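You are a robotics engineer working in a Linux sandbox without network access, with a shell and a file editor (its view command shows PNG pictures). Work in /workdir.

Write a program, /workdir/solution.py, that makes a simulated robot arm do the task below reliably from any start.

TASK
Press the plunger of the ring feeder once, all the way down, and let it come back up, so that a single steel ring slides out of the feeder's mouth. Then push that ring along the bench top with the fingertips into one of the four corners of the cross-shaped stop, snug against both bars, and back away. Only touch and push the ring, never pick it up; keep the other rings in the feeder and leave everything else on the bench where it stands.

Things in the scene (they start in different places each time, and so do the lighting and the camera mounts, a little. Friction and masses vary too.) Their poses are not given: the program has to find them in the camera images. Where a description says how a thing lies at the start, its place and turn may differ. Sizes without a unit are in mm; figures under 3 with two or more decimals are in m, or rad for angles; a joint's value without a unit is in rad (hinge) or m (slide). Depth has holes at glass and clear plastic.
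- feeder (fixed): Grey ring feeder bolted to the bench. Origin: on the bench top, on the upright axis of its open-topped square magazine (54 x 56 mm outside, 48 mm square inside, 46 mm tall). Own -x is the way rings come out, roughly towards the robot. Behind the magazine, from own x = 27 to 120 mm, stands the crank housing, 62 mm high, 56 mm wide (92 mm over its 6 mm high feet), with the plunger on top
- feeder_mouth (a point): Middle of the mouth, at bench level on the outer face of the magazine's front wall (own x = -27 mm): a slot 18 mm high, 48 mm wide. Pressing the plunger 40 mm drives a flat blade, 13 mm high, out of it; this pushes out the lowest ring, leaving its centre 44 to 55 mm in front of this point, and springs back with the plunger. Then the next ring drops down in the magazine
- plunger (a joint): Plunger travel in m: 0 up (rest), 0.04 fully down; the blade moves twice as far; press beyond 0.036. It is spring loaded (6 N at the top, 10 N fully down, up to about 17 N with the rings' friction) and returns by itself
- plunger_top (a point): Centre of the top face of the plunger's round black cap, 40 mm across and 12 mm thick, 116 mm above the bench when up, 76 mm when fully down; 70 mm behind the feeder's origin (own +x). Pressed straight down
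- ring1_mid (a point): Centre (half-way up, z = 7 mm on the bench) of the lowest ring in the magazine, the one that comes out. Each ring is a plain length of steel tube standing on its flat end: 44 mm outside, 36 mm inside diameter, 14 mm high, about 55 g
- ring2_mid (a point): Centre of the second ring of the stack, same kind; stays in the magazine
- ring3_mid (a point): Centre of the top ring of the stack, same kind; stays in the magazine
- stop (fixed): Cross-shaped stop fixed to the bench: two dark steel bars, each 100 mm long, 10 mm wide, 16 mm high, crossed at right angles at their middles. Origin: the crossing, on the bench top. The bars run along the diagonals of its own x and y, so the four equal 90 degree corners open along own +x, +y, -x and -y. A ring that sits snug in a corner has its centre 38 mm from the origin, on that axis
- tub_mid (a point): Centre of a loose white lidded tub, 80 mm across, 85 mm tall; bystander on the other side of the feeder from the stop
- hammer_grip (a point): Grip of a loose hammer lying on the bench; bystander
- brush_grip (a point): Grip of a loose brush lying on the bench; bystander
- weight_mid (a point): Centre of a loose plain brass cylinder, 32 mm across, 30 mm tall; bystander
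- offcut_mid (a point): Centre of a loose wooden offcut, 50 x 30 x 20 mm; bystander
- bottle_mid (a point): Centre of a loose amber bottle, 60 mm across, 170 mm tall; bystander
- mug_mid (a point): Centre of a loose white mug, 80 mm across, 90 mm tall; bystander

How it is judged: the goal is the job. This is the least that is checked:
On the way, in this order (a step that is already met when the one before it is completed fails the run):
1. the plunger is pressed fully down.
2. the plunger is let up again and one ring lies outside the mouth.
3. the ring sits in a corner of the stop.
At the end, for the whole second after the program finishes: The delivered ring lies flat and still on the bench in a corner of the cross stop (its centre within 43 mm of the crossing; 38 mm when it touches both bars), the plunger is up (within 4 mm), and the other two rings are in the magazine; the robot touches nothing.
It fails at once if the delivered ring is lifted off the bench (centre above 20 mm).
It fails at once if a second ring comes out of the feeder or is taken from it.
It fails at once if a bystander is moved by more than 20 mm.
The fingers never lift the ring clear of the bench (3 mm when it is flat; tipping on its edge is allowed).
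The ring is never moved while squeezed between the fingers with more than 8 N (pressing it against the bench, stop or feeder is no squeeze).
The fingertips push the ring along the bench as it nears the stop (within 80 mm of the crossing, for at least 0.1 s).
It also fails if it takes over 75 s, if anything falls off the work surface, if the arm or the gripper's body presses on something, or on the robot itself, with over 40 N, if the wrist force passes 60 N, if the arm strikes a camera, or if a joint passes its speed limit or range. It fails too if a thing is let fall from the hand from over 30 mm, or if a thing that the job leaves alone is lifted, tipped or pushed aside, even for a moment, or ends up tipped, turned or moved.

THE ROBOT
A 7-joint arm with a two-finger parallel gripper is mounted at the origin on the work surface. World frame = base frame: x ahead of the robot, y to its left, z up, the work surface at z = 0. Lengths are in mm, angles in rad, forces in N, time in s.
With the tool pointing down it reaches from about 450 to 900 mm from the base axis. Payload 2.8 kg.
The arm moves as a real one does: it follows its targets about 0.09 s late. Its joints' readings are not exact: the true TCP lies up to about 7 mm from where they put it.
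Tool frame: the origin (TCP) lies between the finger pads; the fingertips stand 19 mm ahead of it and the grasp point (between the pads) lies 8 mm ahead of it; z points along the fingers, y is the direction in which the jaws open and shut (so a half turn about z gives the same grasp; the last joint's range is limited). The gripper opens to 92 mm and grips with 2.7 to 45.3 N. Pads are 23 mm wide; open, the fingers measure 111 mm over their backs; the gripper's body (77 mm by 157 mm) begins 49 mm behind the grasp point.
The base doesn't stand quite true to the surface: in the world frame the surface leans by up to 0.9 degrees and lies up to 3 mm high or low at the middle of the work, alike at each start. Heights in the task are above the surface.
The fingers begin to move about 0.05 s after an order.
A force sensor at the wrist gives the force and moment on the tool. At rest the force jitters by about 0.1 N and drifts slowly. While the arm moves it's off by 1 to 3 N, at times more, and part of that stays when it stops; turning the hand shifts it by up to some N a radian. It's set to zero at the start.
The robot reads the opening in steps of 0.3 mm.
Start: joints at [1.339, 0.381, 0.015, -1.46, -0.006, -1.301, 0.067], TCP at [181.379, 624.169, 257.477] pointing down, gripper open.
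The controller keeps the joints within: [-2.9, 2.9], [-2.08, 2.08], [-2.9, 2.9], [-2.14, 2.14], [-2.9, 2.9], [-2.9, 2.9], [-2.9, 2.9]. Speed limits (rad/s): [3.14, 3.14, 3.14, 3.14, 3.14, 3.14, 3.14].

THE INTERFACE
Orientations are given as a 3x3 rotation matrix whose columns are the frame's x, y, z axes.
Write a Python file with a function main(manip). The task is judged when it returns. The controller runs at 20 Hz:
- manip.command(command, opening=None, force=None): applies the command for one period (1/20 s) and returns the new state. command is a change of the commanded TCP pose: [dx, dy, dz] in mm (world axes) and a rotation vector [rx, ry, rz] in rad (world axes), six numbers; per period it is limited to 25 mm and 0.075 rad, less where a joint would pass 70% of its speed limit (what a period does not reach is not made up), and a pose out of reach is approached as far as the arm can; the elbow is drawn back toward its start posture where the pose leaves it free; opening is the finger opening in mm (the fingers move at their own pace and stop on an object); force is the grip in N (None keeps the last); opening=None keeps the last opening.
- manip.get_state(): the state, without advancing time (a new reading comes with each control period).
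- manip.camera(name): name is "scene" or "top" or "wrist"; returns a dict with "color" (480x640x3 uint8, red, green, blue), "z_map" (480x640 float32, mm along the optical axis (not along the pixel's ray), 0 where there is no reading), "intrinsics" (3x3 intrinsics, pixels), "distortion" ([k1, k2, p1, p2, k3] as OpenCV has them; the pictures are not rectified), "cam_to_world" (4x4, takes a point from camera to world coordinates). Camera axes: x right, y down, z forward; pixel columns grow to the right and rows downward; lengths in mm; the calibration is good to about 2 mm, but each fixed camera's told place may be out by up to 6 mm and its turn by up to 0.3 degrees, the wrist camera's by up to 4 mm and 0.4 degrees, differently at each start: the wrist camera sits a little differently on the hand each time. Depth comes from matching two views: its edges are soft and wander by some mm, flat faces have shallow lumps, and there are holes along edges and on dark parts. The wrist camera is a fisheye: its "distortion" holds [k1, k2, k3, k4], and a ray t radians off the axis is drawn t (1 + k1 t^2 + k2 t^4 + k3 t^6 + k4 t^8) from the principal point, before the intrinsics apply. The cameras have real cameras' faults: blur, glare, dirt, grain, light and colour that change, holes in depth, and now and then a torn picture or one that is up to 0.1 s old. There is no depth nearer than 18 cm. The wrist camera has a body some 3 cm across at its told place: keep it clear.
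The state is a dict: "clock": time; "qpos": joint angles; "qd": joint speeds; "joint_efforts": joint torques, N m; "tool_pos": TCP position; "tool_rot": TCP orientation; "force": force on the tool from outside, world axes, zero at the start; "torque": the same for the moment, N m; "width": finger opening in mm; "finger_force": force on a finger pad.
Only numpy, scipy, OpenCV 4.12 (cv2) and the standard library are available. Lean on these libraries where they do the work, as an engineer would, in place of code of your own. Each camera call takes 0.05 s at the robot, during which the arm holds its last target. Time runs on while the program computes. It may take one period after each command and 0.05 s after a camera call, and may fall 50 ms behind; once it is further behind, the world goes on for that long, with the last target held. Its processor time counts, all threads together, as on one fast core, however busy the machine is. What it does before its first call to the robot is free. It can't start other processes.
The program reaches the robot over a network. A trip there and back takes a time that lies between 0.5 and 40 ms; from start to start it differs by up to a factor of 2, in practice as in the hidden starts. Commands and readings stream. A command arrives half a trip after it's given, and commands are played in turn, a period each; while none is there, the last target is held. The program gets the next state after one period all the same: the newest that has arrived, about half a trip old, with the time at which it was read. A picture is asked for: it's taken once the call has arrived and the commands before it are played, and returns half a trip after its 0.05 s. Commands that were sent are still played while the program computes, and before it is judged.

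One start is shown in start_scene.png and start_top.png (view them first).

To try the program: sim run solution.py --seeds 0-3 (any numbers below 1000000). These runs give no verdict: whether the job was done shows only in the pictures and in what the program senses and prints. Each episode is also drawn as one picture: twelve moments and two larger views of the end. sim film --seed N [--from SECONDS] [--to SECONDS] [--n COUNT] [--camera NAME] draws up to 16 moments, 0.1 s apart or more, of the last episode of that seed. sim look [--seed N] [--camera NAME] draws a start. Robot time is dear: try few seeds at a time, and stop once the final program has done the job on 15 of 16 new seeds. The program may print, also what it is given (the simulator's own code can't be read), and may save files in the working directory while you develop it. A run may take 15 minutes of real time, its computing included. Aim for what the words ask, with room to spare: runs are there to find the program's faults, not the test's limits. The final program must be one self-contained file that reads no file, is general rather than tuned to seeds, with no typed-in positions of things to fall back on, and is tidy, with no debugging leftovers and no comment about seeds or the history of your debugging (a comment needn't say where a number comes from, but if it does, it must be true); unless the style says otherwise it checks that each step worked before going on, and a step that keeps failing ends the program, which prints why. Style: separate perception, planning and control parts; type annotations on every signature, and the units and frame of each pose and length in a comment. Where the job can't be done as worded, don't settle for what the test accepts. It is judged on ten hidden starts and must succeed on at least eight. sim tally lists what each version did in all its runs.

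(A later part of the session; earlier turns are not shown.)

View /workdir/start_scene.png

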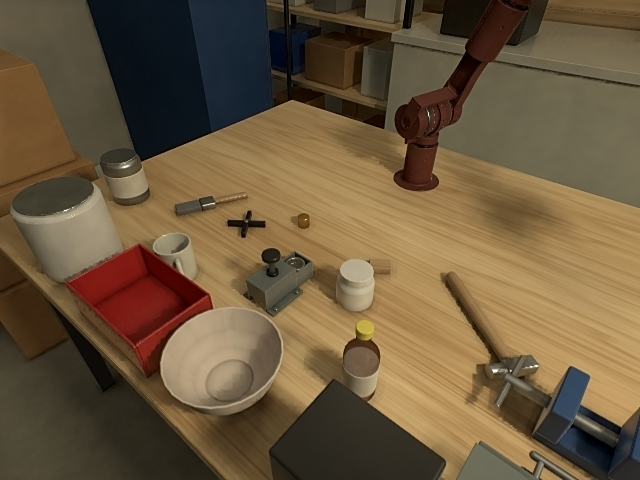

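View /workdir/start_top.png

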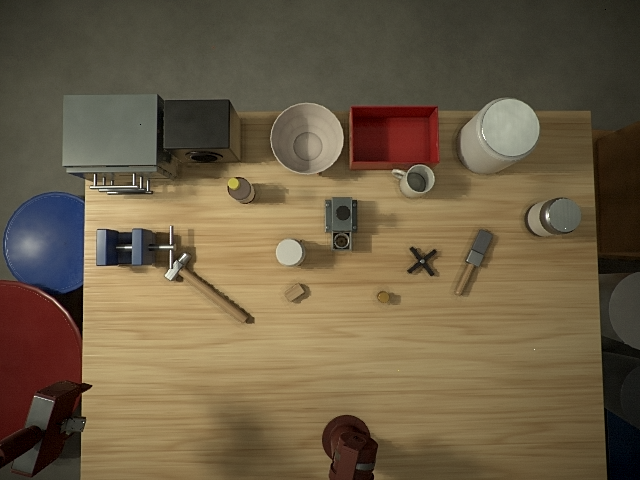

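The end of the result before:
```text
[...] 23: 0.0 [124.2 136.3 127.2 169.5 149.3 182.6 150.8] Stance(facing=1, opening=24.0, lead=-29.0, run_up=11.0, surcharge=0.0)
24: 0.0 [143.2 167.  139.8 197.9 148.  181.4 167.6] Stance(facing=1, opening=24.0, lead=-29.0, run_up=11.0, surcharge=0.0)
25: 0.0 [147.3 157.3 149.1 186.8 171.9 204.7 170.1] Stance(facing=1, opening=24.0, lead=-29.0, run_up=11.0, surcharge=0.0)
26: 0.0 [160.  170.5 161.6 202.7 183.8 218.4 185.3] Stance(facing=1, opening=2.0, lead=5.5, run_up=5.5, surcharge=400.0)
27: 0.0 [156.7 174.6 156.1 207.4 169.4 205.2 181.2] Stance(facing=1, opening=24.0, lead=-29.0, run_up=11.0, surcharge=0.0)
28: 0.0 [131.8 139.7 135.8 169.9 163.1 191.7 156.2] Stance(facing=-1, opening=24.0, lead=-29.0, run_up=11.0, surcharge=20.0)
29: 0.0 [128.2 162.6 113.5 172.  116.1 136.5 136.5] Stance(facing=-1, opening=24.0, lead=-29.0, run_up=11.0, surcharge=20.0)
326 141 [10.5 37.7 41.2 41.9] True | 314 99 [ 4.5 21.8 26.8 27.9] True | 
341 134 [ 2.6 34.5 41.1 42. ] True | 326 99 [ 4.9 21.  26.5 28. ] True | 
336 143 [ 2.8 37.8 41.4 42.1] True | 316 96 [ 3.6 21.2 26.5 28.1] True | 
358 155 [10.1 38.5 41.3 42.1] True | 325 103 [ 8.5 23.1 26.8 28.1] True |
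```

```bash
cd /workdir; awk 'length>100{print FNR": "length}' solution.py; sed -n 1,50p solution.py; sed -n '/- planning/,$p' solution.py
```

```text
371: 103
385: 106
420: 101
439: 103
"""Feed one ring from the ring feeder and push it into a corner of the cross stop.

The plunger is pressed with the closed fingertips. The ring is pushed from behind with
the fingers slightly apart, so that it centres itself in the notch between their front
edges. Where the hand has no room behind the ring, the fingertips push on its inner wall
instead. Things are found by fitting height models to depth pictures.

Units are mm, rad, N and s. Positions are in the world (base) frame unless a comment says
otherwise; a "height" is measured from the bench top. The hand always points down.
    planar pose: [x, y, yaw] of a thing
    push pose:   [x, y, yaw], the centre of a ring at the fingertips and the way they face
    hand pose:   [x, y, z, yaw] of the TCP, yaw being the heading of tool x
"""
from __future__ import annotations

from collections import deque
from dataclasses import dataclass
from typing import Any, Callable

import cv2
import numpy as np
from scipy import ndimage, optimize, sparse
from scipy.interpolate import interp1d
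from scipy.sparse.csgraph import dijkstra

Array = np.ndarray

# Things (mm, each in its own frame)
CAP_X = 70.0            # plunger axis, behind the feeder's origin
CAP_HEIGHT = 116.0      # top of the plunger at rest
STROKE = 40.0           # full plunger travel
DELIVERY_X = -77.0      # middle of where a delivered ring comes to lie
RING_RADIUS = 22.0
RING_HEIGHT = 14.0
SEAT_DISTANCE = 38.2    # crossing to the centre of a ring touching both bars

TIP_LENGTH = 19.0       # mm, TCP to fingertips along tool z

# Heights of the fingertips above the bench (mm)
VIEW_HEIGHT = 195.0     # keeps the plunger's cap within the wrist camera's depth range
HOVER_HEIGHT = 130.0    # passes over the plunger, the tub and the mug
PUSH_HEIGHT = 6.5

PERIOD = 0.05           # s
ATTEMPTS = 3


class StepFailed(Exception):
    """A step of the job did not work; the message says why."""

# ------------------------------------------------------------------ planning

GATE_DISTANCE = 66.0    # mm from the crossing, where a route joins a corner's axis
CHECK_DISTANCE = 56.0   # mm from the crossing, where the ring waits for a close look
MAX_SKEW = 0.33         # rad between the way the fingers face and the way the ring goes
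TURN_LENGTH = 50.0      # mm of pushing that count as much as turning the hand by 1 rad
MIN_CLEARANCE = 3.0     # mm
GOOD_CLEARANCE = 20.0   # mm, beyond which more room is not worth a detour
MIN_REACH = 450.0       # mm, base axis to TCP
MAX_TWIST = 2.4         # rad, hand yaw relative to the hand's bearing from the base

# The hand as discs (mm): tool x, tool y, height of the underside above the tips, radius.
Disc = tuple[float, float, float, float]
FINGER_DISCS = [(x, y, 0, 11) for x in (-4, 4) for y in (-13, 13)]
BODY_DISCS = ([(0, y, 60, 22) for y in range(-57, 58, 19)]              # body
              + [(x, y, 60, 8) for x in (-15, 15) for y in (-73, 73)]   # its corners
              + [(-38, 0, 60, 20), (71, 19, 120, 25)])                  # bracket, wrist camera


@dataclass(frozen=True)
class Stance:
    """How the fingertips meet the ring."""
    facing: int         # +1 to push along tool +x, -1 along tool -x
    opening: float      # mm
    lead: float         # mm that the TCP is ahead of the ring's centre while pushing
    run_up: float       # mm further back that the fingers come down and go up
    surcharge: float    # mm of route length that the planner adds for using it

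    def tcp(self, push: Array) -> Array:
        """Place (mm) of the TCP for push pose(s)."""
        return push[..., :2] + self.lead * heading(push[..., 2])

    def tool_yaw(self, push: Array) -> Array:
        """Hand yaw (rad), within half a turn of the ring's bearing, for push pose(s)."""
        outward = bearing(push[..., :2])
        return outward + wrap(push[..., 2] + np.pi * (self.facing < 0) - outward)

    def push_pose(self, hand: Array) -> Array:
        """Push pose for a hand pose."""
        yaw = hand[3] + np.pi * (self.facing < 0)
        return np.r_[hand[:2] - self.lead * heading(yaw), yaw]


STANCES = (Stance(1, 24.0, -29.0, 11.0, 0.0), Stance(-1, 24.0, -29.0, 11.0, 20.0),  # behind
           Stance(1, 2.0, 5.5, 5.5, 400.0), Stance(-1, 2.0, 5.5, 5.5, 400.0))       # in the bore


class Obstacles:
    """What to keep clear of: the fixed things from their models, all others drawn larger."""

    def __init__(self, chart: HeightMap, feeder: Array, stop: Array) -> None:
        """Take the surveyed heights and the planar poses of the fixed things."""
        fixed = np.maximum(*(
            shape.height(*np.moveaxis(turned(chart.places() - pose[:2], -pose[2]), -1, 0))
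            for shape, pose in ((FEEDER, feeder), (STOP, stop))))
        loose = np.where(ndimage.binary_dilation(fixed > 0, iterations=4), 0, chart.height)
        loose = ndimage.grey_dilation(ndimage.median_filter(loose, size=3), size=5)
        height = np.maximum(np.where(loose > 8, loose + 10, 0),
                            np.where(fixed > 0, np.maximum(fixed, RING_HEIGHT), 0))
        self.chart = HeightMap(height, chart.origin, chart.cell)
        self.distances: dict[int, Array] = {}

    def distance(self, places: Array, height: float) -> Array:
        """Distance (mm) from places (mm) to anything that comes within 3 mm of a height (mm)."""
        chart, level = self.chart, int(height - 3)
        if level not in self.distances:
            free = ndimage.distance_transform_edt(chart.height < level)
            self.distances[level] = (free - 0.5) * chart.cell
        cells = np.moveaxis((places - chart.origin) / chart.cell, -1, 0)
        return ndimage.map_coordinates(self.distances[level], cells, order=0)

    def room(self, discs: list[Disc], tcp: Array, yaw: Array, tip_height: float) -> Array:
        """Least room (mm) of hand discs, for TCP places (mm), yaws (rad) and a tip height (mm)."""
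        tool_x, tool_y = heading(yaw), heading(yaw - np.pi / 2)
        return np.min([self.distance(tcp + x * tool_x + y * tool_y, tip_height + underside) - radius
                       for x, y, underside, radius in discs], axis=0)


def pressing_yaw(obstacles: Obstacles, feeder: Array) -> float:
    """Hand yaw (rad) that keeps the hand's body clear of tall things while it presses."""
    yaws = feeder[2] + np.radians([0, 30, -30, 60, -60, 90, -90])
    cap = feeder[:2] + CAP_X * heading(feeder[2])
    room = obstacles.room(BODY_DISCS, cap, yaws, CAP_HEIGHT - STROKE)
    if room.max() < MIN_CLEARANCE:
        raise StepFailed("there is no room for the hand over the plunger")
    return float(yaws[np.minimum(room, 2 * GOOD_CLEARANCE).argmax()])


class Planner:
    """Finds the cheapest push over a lattice of push poses."""

    PITCH = 6.0     # mm between lattice points
    YAWS = 24

    def __init__(self, obstacles: Obstacles, ring: Array, stop: Array) -> None:
        """Lay the lattice through the ring's centre (mm) and around the stop's planar pose."""
        self.obstacles = obstacles
        self.stop = stop
        low = np.floor((np.minimum(stop[:2] - ring, 0) - 100) / self.PITCH).astype(int)
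        high = np.ceil((np.maximum(stop[:2] - ring, 0) + 100) / self.PITCH).astype(int)
        index = np.moveaxis(np.indices((*(high - low + 1), self.YAWS)), 0, -1)
        self.poses = (index + [*low, 0]) * [self.PITCH, self.PITCH, 2 * np.pi / self.YAWS] + [*ring, 0]
        self.start = tuple(-low)

    def hand_room(self, poses: Array, stance: Stance) -> Array:
        """Room (mm) that the hand has, to things and to the arm's limits, at push poses."""
        tcp, yaw = stance.tcp(poses), stance.tool_yaw(poses)
        discs = BODY_DISCS + FINGER_DISCS if stance.lead < 0 else BODY_DISCS
        room = np.minimum(self.obstacles.room(discs, tcp, yaw, PUSH_HEIGHT),
                          np.linalg.norm(tcp, axis=-1) - MIN_REACH)
        return np.where(abs(yaw - bearing(tcp)) < MAX_TWIST, room, -1)

    @staticmethod
    def toll(room: Array) -> Array:
        """Cost of a mm of pushing with so much room (mm)."""
        return np.where(room > MIN_CLEARANCE, 1 + (np.maximum(GOOD_CLEARANCE - room, 0) / 6) ** 2, np.inf)

    def graph(self, stance: Stance) -> sparse.csr_matrix:
        """Costs of the moves between lattice poses; the last node leads to each run-up."""
        ring_room = self.obstacles.distance(self.poses[..., :2], PUSH_HEIGHT) - RING_RADIUS
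        toll = self.toll(np.minimum(self.hand_room(self.poses, stance), ring_room))
        toll[[0, 1, -2, -1]] = toll[:, [0, 1, -2, -1]] = np.inf    # no moves across the border
        node = np.arange(toll.size).reshape(toll.shape)
        yaws = self.poses[0, 0, :, 2]
        moves = [((0, 0, turn), np.full(self.YAWS, TURN_LENGTH * yaws[1])) for turn in (-1, 1)]
        for step in np.mgrid[-2:3, -2:3].reshape(2, -1).T:
            if np.gcd(*step) == 1:
                skew = abs(wrap(bearing(step) - yaws)) / MAX_SKEW
                length = self.PITCH * np.linalg.norm(step) * (1 + 0.3 * skew ** 2)
                moves.append(((*step, 0), np.where(skew < 1, length, np.inf)))
        edges = []
        for shift, length in moves:
            target = np.roll(node, np.negative(shift), axis=(0, 1, 2))
            cost = length * (toll + toll.flat[target]) / 2
            usable = np.isfinite(cost)
            edges.append((cost[usable], node[usable], target[usable]))
        run_ups = self.poses[self.start] - np.c_[stance.run_up * heading(yaws), np.zeros(self.YAWS)]
        cost = 20 * self.toll(self.hand_room(run_ups, stance))
        edges.append((cost, np.full(self.YAWS, toll.size), node[self.start]))
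        cost, source, target = map(np.concatenate, zip(*edges))
        return sparse.csr_matrix((cost, (source, target)), shape=(toll.size + 1,) * 2)

    def cheapest(self, stance: Stance) -> tuple[float, Array]:
        """Cost and push poses of the best route in a stance, from the ring to a check."""
        poses = self.poses.reshape(-1, 3)
        costs, previous = dijkstra(self.graph(stance), indices=len(poses), return_predecessors=True)
        best_cost, best = np.inf, np.empty((0, 3))
        for inward in self.stop[2] + np.pi / 2 * np.arange(4):
            gate, check, seat = (self.stop[:2] - distance * heading(inward)
                                 for distance in (GATE_DISTANCE, CHECK_DISTANCE, SEAT_DISTANCE))
            miss, skew = np.linalg.norm(poses[:, :2] - gate, axis=1), abs(wrap(poses[:, 2] - inward))
            ending = np.c_[[gate, check, seat], np.full(3, inward)]
            last = 12 * self.toll(self.hand_room(ending, stance)).sum()
            total = np.where((miss < self.PITCH) & (skew < MAX_SKEW),
                             costs[:-1] + 3 * (miss + TURN_LENGTH * skew) + last, np.inf)
            if total.min() < best_cost:
                nodes = [total.argmin()]
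                while previous[nodes[-1]] != len(poses):
                    nodes.append(previous[nodes[-1]])
                best_cost, best = total.min(), np.vstack([poses[nodes[::-1]], ending[1]])
        return best_cost + stance.surcharge, best

    def plan(self) -> tuple[Stance, Array]:
        """Stance and smooth route: push poses a mm apart, from the run-up to the check."""
        cost, route, stance = min(((*self.cheapest(s), s) for s in STANCES), key=lambda c: c[0])
        if np.isinf(cost):
            raise StepFailed("there is no clear way to a corner of the stop")
        route = np.vstack([route[0] - np.r_[stance.run_up * heading(route[0, 2]), 0], route])
        route[:, 2] = np.unwrap(route[:, 2])
        along = np.r_[0, np.linalg.norm(np.diff(route, axis=0) * [1, 1, TURN_LENGTH], axis=1).cumsum()]
        even = interp1d(along, route, axis=0)(np.linspace(0, along[-1], int(along[-1]) + 1))
        padded = np.pad(even, ((24, 24), (0, 0)), mode="reflect", reflect_type="odd")
        return stance, ndimage.gaussian_filter1d(padded, 6.0, axis=0)[24:-24]


def nearest_seat(ring: Array, stop: Array) -> tuple[Array, float]:
    """Seated ring centre (mm) and inward yaw (rad) of the stop's corner that faces a ring."""
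    quarter = np.pi / 2
    inward = stop[2] + quarter * np.round((bearing(stop[:2] - ring) - stop[2]) / quarter)
    return stop[:2] - SEAT_DISTANCE * heading(inward), float(inward)


# ------------------------------------------------------------------- control

GRIP = 20.0             # N, with which the fingers keep their opening


def ease(duration: float) -> Array:
    """Smooth progress from 0 to 1 over a duration (s), per period; it peaks at 1.5 / duration."""
    t = np.linspace(0, 1, int(np.ceil(max(duration, 0.2) / PERIOD)) + 1)[1:]
    return t * t * (3 - 2 * t)


def glide(start: Array, end: Array, speed: float) -> Array:
    """Hand poses, one a period, on a straight line at a peak speed (mm/s)."""
    change = end - start
    duration = 1.5 * max(np.linalg.norm(change[:3]) / speed, abs(change[3]) / 1.2)
    return start + change * ease(duration)[:, None]


class Arm:
    """Moves the hand through hand poses."""

    def __init__(self, manip: Any) -> None:
        """Start from the pose that the robot reports."""
        self.manip = manip
        self.state = manip.get_state()
        self.goal = np.zeros(4)         # hand pose wanted now
        self.goal = self.pose()
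        self.sent = self.goal.copy()    # hand pose that the commands add up to
        self.trim = np.zeros(4)         # added to the goal against sag and joint friction
        self.opening = 0.0              # mm

    def pose(self) -> Array:
        """Measured hand pose."""
        yaw = bearing(np.asarray(self.state["tool_rot"])[:2, 0])
        return np.r_[self.state["tool_pos"], self.goal[3] + wrap(yaw - self.goal[3])]

    def force(self) -> Array:
        """Force on the tool (N, world axes)."""
        return np.array(self.state["force"], float)

    def step(self, goal: Array) -> None:
        """Command a hand pose for one period."""
        self.goal = np.array(goal, float)
        change = self.goal + self.trim - self.sent
        self.sent = self.sent + change
        self.state = self.manip.command([*change[:3], 0.0, 0.0, change[3]],
                                        opening=self.opening, force=GRIP)

    def nudge(self, offset: Array) -> None:
        """Command the goal, moved by a world offset (mm), for one period."""
        self.step(self.goal + np.r_[offset, 0])

    def hold(self, periods: int) -> Array:
        """Keep the goal for some periods; returns the mean force (N) of their later half."""
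        forces = []
        for _ in range(periods):
            self.step(self.goal)
            forces.append(self.force())
        return np.mean(forces[periods // 2:], axis=0)

    def settle(self) -> None:
        """Trim the command until the hand rests at the goal."""
        self.hold(4)
        for _ in range(12):
            error = self.goal - self.pose()
            if np.linalg.norm(error[:3]) < 0.6:
                return
            self.trim += 0.25 * np.clip(error, -8, 8)
            self.step(self.goal)
        if np.linalg.norm((self.goal - self.pose())[:3]) > 5:
            raise StepFailed(f"the arm does not reach {np.round(self.goal[:3])}")

    def follow(self, path: Array, max_force: float, gain: float = 0.0) -> None:
        """Play hand poses, one a period, trimming with a gain; gives up at max_force (N)."""
        rest = self.force()
        recent = deque([self.goal] * 3, maxlen=3)   # the arm runs two to three periods late
        for goal in path:
            self.step(goal)
            recent.append(goal)
            self.trim += gain * (recent[0] - self.pose())
            if np.linalg.norm(self.force() - rest) > max_force:
                self.step(self.pose())
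                raise StepFailed(f"the hand met something at {np.round(self.goal[:3])}")

    def move(self, goal: Array, speed: float = 280.0, max_force: float = 15.0) -> None:
        """Go straight to a hand pose at a peak speed (mm/s) and come to rest there."""
        self.follow(glide(self.goal, goal, speed), max_force)
        self.settle()

    def lower_until(self, force: float, rest: Array, speed: float, lowest: float) -> bool:
        """Sink at a speed (mm/s) until pressing with a force (N) over the rest reading.

        False if the TCP got down to world z = lowest (mm) without that.
        """
        while self.force()[2] - rest[2] < force:
            if self.pose()[2] < lowest or self.goal[2] < lowest - 15:
                return False
            self.nudge(np.array([0, 0, -speed * PERIOD]))
        return True

    def press_home(self, course: float, max_travel: float) -> bool:
        """Creep along a course (rad), at most max_travel (mm); True once something holds firm.

        The hand yields sideways, so a ring that meets one bar slides along it to the other.
        """
        push, deadband = 5.0, 0.6           # N
        yielding = np.array([0.05, 0.1])    # mm per N and period, along and across
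        rest, start = self.hold(6), self.pose()[:2]
        trail: deque[Array] = deque(maxlen=8)
        for _ in range(120):
            along, across = turned((self.force() - rest)[:2], -course)
            trail.append(self.pose()[:2])
            loaded = -along > 0.8 * push and abs(across) < 2 * deadband
            if loaded and np.linalg.norm(trail[-1] - trail[0]) < 0.15:
                return True
            if np.linalg.norm(trail[-1] - start) > max_travel:
                break
            excess = np.array([push + along, across - np.clip(across, -deadband, deadband)])
            self.nudge(np.r_[turned(np.clip(yielding * excess, -0.25, 0.25), course), 0])
        return False


# ------------------------------------------------------------------- the job

SNUG = 1.5              # mm, ring centre to its seat as the wrist camera measures it
CREEP = 6.0             # mm before the seat, from where the push goes by feel
LOOK_AHEAD = 55.0       # mm along tool x, TCP to a spot that the wrist camera sees well
LAST_START = 57.0       # s, after which there is no time for another push


def retry(step: Callable[[], Any], between: Callable[[], Any]) -> Any:
    """Result of a step that is safe to repeat, tried a few times with something done between."""
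    for _ in range(ATTEMPTS - 1):
        try:
            return step()
        except StepFailed as failure:
            print(f"{failure}; trying again")
            between()
    return step()


class Job:
    """The steps of the job and what is known of the bench, in the frame the arm reports."""

    def __init__(self, manip: Any) -> None:
        """Survey the bench from overhead."""
        self.manip = manip
        self.arm = Arm(manip)
        scan, feeder, stop = retry(lambda: survey(manip), lambda: self.arm.hold(10))
        self.feeder, self.stop = feeder, stop   # planar poses
        self.chart = height_map(scan, WORK_CENTRE, WORK_HALF)
        self.plane = scan.plane.copy()  # the bench, as in Scan; its level is corrected on the way
        self.level_error = 0.0          # mm, bench level by touch less that by the wrist camera
        self.sight_error = np.zeros(2)  # mm, wrist camera to fingers, along and left of tool x
        self.ring = np.zeros(2)         # mm, centre of the delivered ring
        self.plunger_felt_up = False
        self.stance = STANCES[0]

    def level(self, place: Array) -> float:
        """World z (mm) of the bench at a place (mm)."""
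        return float(self.plane @ np.r_[place, 1])

    def hand_pose(self, place: Array, height: float, yaw: float) -> Array:
        """Hand pose with the fingertips at a height (mm) over a place (mm), at a yaw (rad)."""
        return np.r_[place, self.level(place) + TIP_LENGTH + height, yaw]

    def pushing_pose(self, push: Array, height: float = PUSH_HEIGHT) -> Array:
        """Hand pose for a push pose, with the fingertips at a height (mm)."""
        return self.hand_pose(self.stance.tcp(push), height, float(self.stance.tool_yaw(push)))

    def look(self, measure: Callable[[Scan], None]) -> None:
        """Measure on a wrist scan; if that fails, try again from a little to the side."""
        def step_aside() -> None:
            """Move the hand along tool y."""
            self.arm.move(self.arm.goal + np.r_[18 * heading(self.arm.goal[3] - np.pi / 2), 0, 0])

        def scan_and_measure() -> None:
            """Let the hand come to rest first, as a picture may be 0.1 s old."""
            self.arm.hold(3)
            measure(take_scan(self.manip, "wrist"))

        retry(scan_and_measure, step_aside)

    def view_feeder(self) -> None:
        """Bring the wrist camera over the feeder and its mouth."""
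        place = self.feeder[:2] - 35 * heading(self.feeder[2])
        self.arm.move(self.hand_pose(place, VIEW_HEIGHT, self.feeder[2]))

    def find_feeder(self, scan: Scan) -> None:
        """Measure the feeder from close by and carry the survey over to the arm's frame."""
        feeder = relocate(FEEDER, scan, self.feeder)
        shift = feeder[:2] - self.feeder[:2]
        self.feeder, self.stop = feeder, self.stop + np.r_[shift, 0]
        self.chart = HeightMap(self.chart.height, self.chart.origin + shift, self.chart.cell)
        self.plane[2] += scan.level(feeder[:2]) - self.level(feeder[:2])

    def press_plunger(self) -> None:
        """Press the plunger to its end stop, once, and let it up; its top gives the true level."""
        arm = self.arm
        cap = self.feeder[:2] + CAP_X * heading(self.feeder[2])
        yaw = pressing_yaw(Obstacles(self.chart, self.feeder, self.stop), self.feeder)
        above = self.hand_pose(cap, CAP_HEIGHT + 12, yaw)
        expected = self.hand_pose(cap, CAP_HEIGHT, yaw)[2]
        if yaw != self.feeder[2]:
            arm.move(self.hand_pose(cap, VIEW_HEIGHT, yaw))
        arm.move(above, speed=150.0)
        rest = arm.hold(4)
        if not arm.lower_until(2.5, rest, 12.0, expected - 9):
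            arm.move(above)
            raise StepFailed("the fingertips do not find the plunger")
        top = arm.pose()[2]
        self.level_error = top - expected
        self.plane[2] += self.level_error
        arm.lower_until(28.0, rest, 25.0, top - STROKE + 5)
        at_end = arm.lower_until(22.0, rest, 10.0, top - STROKE - 5)
        arm.hold(4)
        travel = top - arm.pose()[2]
        arm.move(self.hand_pose(cap, CAP_HEIGHT - 2.5, yaw), speed=60.0, max_force=45.0)
        self.plunger_felt_up = arm.hold(2)[2] - rest[2] > 2.5
        arm.follow(glide(arm.goal, self.hand_pose(cap, CAP_HEIGHT + 30, yaw), 120.0), 15.0)
        if not at_end or travel < STROKE - 3:
            raise StepFailed(f"the plunger went down {travel:.1f} mm and not to its end stop")
        print(f"plunger pressed {travel:.1f} mm")

    def find_ring(self, scan: Scan) -> None:
        """Make sure that the plunger is up, and see where the delivered ring lies."""
        if not (self.plunger_felt_up or plunger_is_up(scan, self.feeder)):
            raise StepFailed("the plunger is neither felt nor seen to be up again")
        self.ring = see_delivery(scan, self.feeder)

    def set_down(self, push: Array) -> None:
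        """Bring the fingertips down to pushing height at a push pose."""
        self.arm.opening = self.stance.opening
        self.arm.move(self.pushing_pose(push, HOVER_HEIGHT))
        self.arm.move(self.pushing_pose(push, RING_HEIGHT + 6), speed=180.0, max_force=10.0)
        self.arm.move(self.pushing_pose(push), speed=25.0, max_force=5.0)

    def slide(self, route: Array, duration: float) -> None:
        """Go through evenly spaced push poses in a duration (s)."""
        pushes = interp1d(np.linspace(0, 1, len(route)), route, axis=0)(ease(duration))
        self.arm.follow(np.array([self.pushing_pose(push) for push in pushes]), 8.0, gain=0.1)

    def plan(self) -> Array:
        """Choose a stance; returns the route as push poses."""
        obstacles = Obstacles(self.chart, self.feeder, self.stop)
        self.stance, route = Planner(obstacles, self.ring, self.stop).plan()
        return route

    def transport(self, route: Array) -> Array:
        """Push the ring along a route of push poses; returns where it was left (mm)."""
        self.set_down(route[0])
        self.slide(route, len(route) / 36.0)
        self.arm.settle()
        return self.stance.push_pose(self.arm.pose())[:2]

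    def seat(self) -> bool:
        """Push the ring from before its corner into it; True if the stop was felt to hold it."""
        seat, inward = nearest_seat(self.ring, self.stop)
        start = self.ring - self.stance.run_up * heading(inward)
        end = seat - CREEP * heading(inward)
        self.set_down(np.r_[start, inward])
        if self.gap() > CREEP:
            self.slide(np.c_[[start, end], [inward, inward]], 1.5)
        return self.arm.press_home(inward, CREEP + self.stance.run_up)

    def withdraw(self) -> None:
        """Back off from the ring, rise, and bring the wrist camera over it."""
        arm, push = self.arm, self.stance.push_pose(self.arm.pose())
        back = arm.pose() - np.r_[self.stance.run_up * heading(push[2]), 0, 0]
        arm.follow(glide(arm.goal, back, 30.0), 25.0)
        arm.follow(glide(back, self.hand_pose(back[:2], HOVER_HEIGHT, back[3]), 220.0), 25.0)
        arm.move(self.hand_pose(push[:2] - LOOK_AHEAD * heading(back[3]), HOVER_HEIGHT, back[3]))

    def inspect(self, scan: Scan, left_at: Array | None) -> None:
        """Measure the ring and the stop below the wrist camera.

        Where the fingers left the ring (mm), if known, calibrates the camera against them.
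        """
        below = self.arm.goal[:2] + LOOK_AHEAD * heading(self.arm.goal[3])
        ring, stop = see_ring_and_stop(scan, below, self.stop)
        yaw = self.arm.goal[3]
        if left_at is not None and np.linalg.norm(left_at - ring) < 9:
            self.sight_error = turned(left_at - ring, -yaw)
        correction = turned(self.sight_error, yaw)
        self.ring, self.stop = ring + correction, stop + np.r_[correction, 0]
        self.plane[2] += scan.level(ring) + self.level_error - self.level(ring)

    def gap(self) -> float:
        """Distance (mm) from the ring to the nearest seat."""
        return float(np.linalg.norm(nearest_seat(self.ring, self.stop)[0] - self.ring))

    def push_ring(self) -> None:
        """Push and look in turns, until the ring is both felt and seen to be snug."""
        for _ in range(ATTEMPTS + 1):
            if self.arm.state["clock"] > LAST_START:
                break
            route = self.plan() if self.gap() > 30 else None
            left_at, held = None, False
            try:
                if route is None:
                    held = self.seat()
                else:
                    left_at = self.transport(route)
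            except StepFailed as failure:
                print(f"push: {failure}")
            self.withdraw()
            self.look(lambda scan: self.inspect(scan, left_at))
            print(f"ring {self.gap():.1f} mm from its seat")
            if held and self.gap() < SNUG:
                return
        raise StepFailed(f"the ring is not both felt and seen snug ({self.gap():.1f} mm off)")


def main(manip: Any) -> None:
    """Do the job, or print why it was given up."""
    try:
        job = Job(manip)
        job.view_feeder()
        job.look(job.find_feeder)
        job.press_plunger()
        job.view_feeder()
        job.look(job.find_ring)
        job.push_ring()
        print("done: the ring is snug in a corner of the stop")
    except StepFailed as failure:
        print(f"gave up: {failure}")
```

```bash
cd /workdir; python3 - <<'E'
s=open('solution.py').read()
def rep(a,b):
    global s
    assert s.count(a)==1,(a,s.count(a))
    s=s.replace(a,b)
rep("""        self.poses = (index + [*low, 0]) * [self.PITCH, self.PITCH, 2 * np.pi / self.YAWS] + [*ring, 0]
        self.start = tuple(-low)
""","""        spacing = [self.PITCH, self.PITCH, 2 * np.pi / self.YAWS]
        self.poses = (index + [*low, 0]) * spacing + [*ring, 0]     # push poses
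        self.start = tuple(-low)                                    # lattice index of the ring
""")
rep("""        return np.where(room > MIN_CLEARANCE, 1 + (np.maximum(GOOD_CLEARANCE - room, 0) / 6) ** 2, np.inf)
""","""        lack = np.maximum(GOOD_CLEARANCE - room, 0)
        return np.where(room > MIN_CLEARANCE, 1 + (lack / 6) ** 2, np.inf)
""")
rep("""            miss, skew = np.linalg.norm(poses[:, :2] - gate, axis=1), abs(wrap(poses[:, 2] - inward))
""","""            miss = np.linalg.norm(poses[:, :2] - gate, axis=1)
            skew = abs(wrap(poses[:, 2] - inward))
""")
rep("""        along = np.r_[0, np.linalg.norm(np.diff(route, axis=0) * [1, 1, TURN_LENGTH], axis=1).cumsum()]
""","""        legs = np.diff(route, axis=0) * [1, 1, TURN_LENGTH]
        along = np.r_[0, np.linalg.norm(legs, axis=1).cumsum()]
""")
rep("""        toll = self.toll(np.minimum(self.hand_room(self.poses""","""        # However tightly the ring lies now, it may leave that spot.
        ring_room += max(MIN_CLEARANCE + 1 - ring_room[self.start].min(), 0)
        toll = self.toll(np.minimum(self.hand_room(self.poses""")
rep("CREEP + self.stance.run_up)","2 * CREEP + self.stance.run_up)")
rep("Cost and push poses of the best route in a stance, from the ring to a check.","Cost (mm) and push poses of the best route in a stance, from the ring to a check.")
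open('solution.py','w').write(s)
E
sim run solution.py --seeds 100-103
```

```text
seed 100: ran (41.27 s, 0.59 s of it while the program computed)
  peaks (forces smoothed over 0.04 s; joint_speed as a share of its limit): {'wrist_N': 28.86, 'joint_speed': 0.39}
  printed:
    plunger pressed 40.4 mm
    ring 19.8 mm from its seat
    ring 1.0 mm from its seat
    done: the ring is snug in a corner of the stop
seed 101: ran (44.46 s, 0.62 s of it while the program computed)
  peaks (forces smoothed over 0.04 s; joint_speed as a share of its limit): {'wrist_N': 29.54, 'joint_speed': 0.39}
  printed:
    plunger pressed 40.4 mm
    ring 19.4 mm from its seat
    ring 0.9 mm from its seat
    done: the ring is snug in a corner of the stop
seed 102: ran (44.03 s, 0.55 s of it while the program computed)
  peaks (forces smoothed over 0.04 s; joint_speed as a share of its limit): {'wrist_N': 30.07, 'joint_speed': 0.39}
  printed:
    plunger pressed 40.4 mm
    ring 18.4 mm from its seat
    ring 0.7 mm from its seat
    done: the ring is snug in a corner of the stop
seed 103: ran (42.13 s, 0.4 s of it while the program computed)
  peaks (forces smoothed over 0.04 s; joint_speed as a share of its limit): {'wrist_N': 29.28, 'joint_speed': 0.35}
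  printed:
    plunger pressed 40.4 mm
    ring 17.8 mm from its seat
    ring 1.3 mm from its seat
    done: the ring is snug in a corner of the stop
seed 100 drawn, picture: /workdir/pics/film_31_100.png
seed 101 drawn, picture: /workdir/pics/film_31_101.png
seed 102 drawn, picture: /workdir/pics/film_31_102.png
seed 103 drawn, picture: /workdir/pics/film_31_103.png
4 run
```

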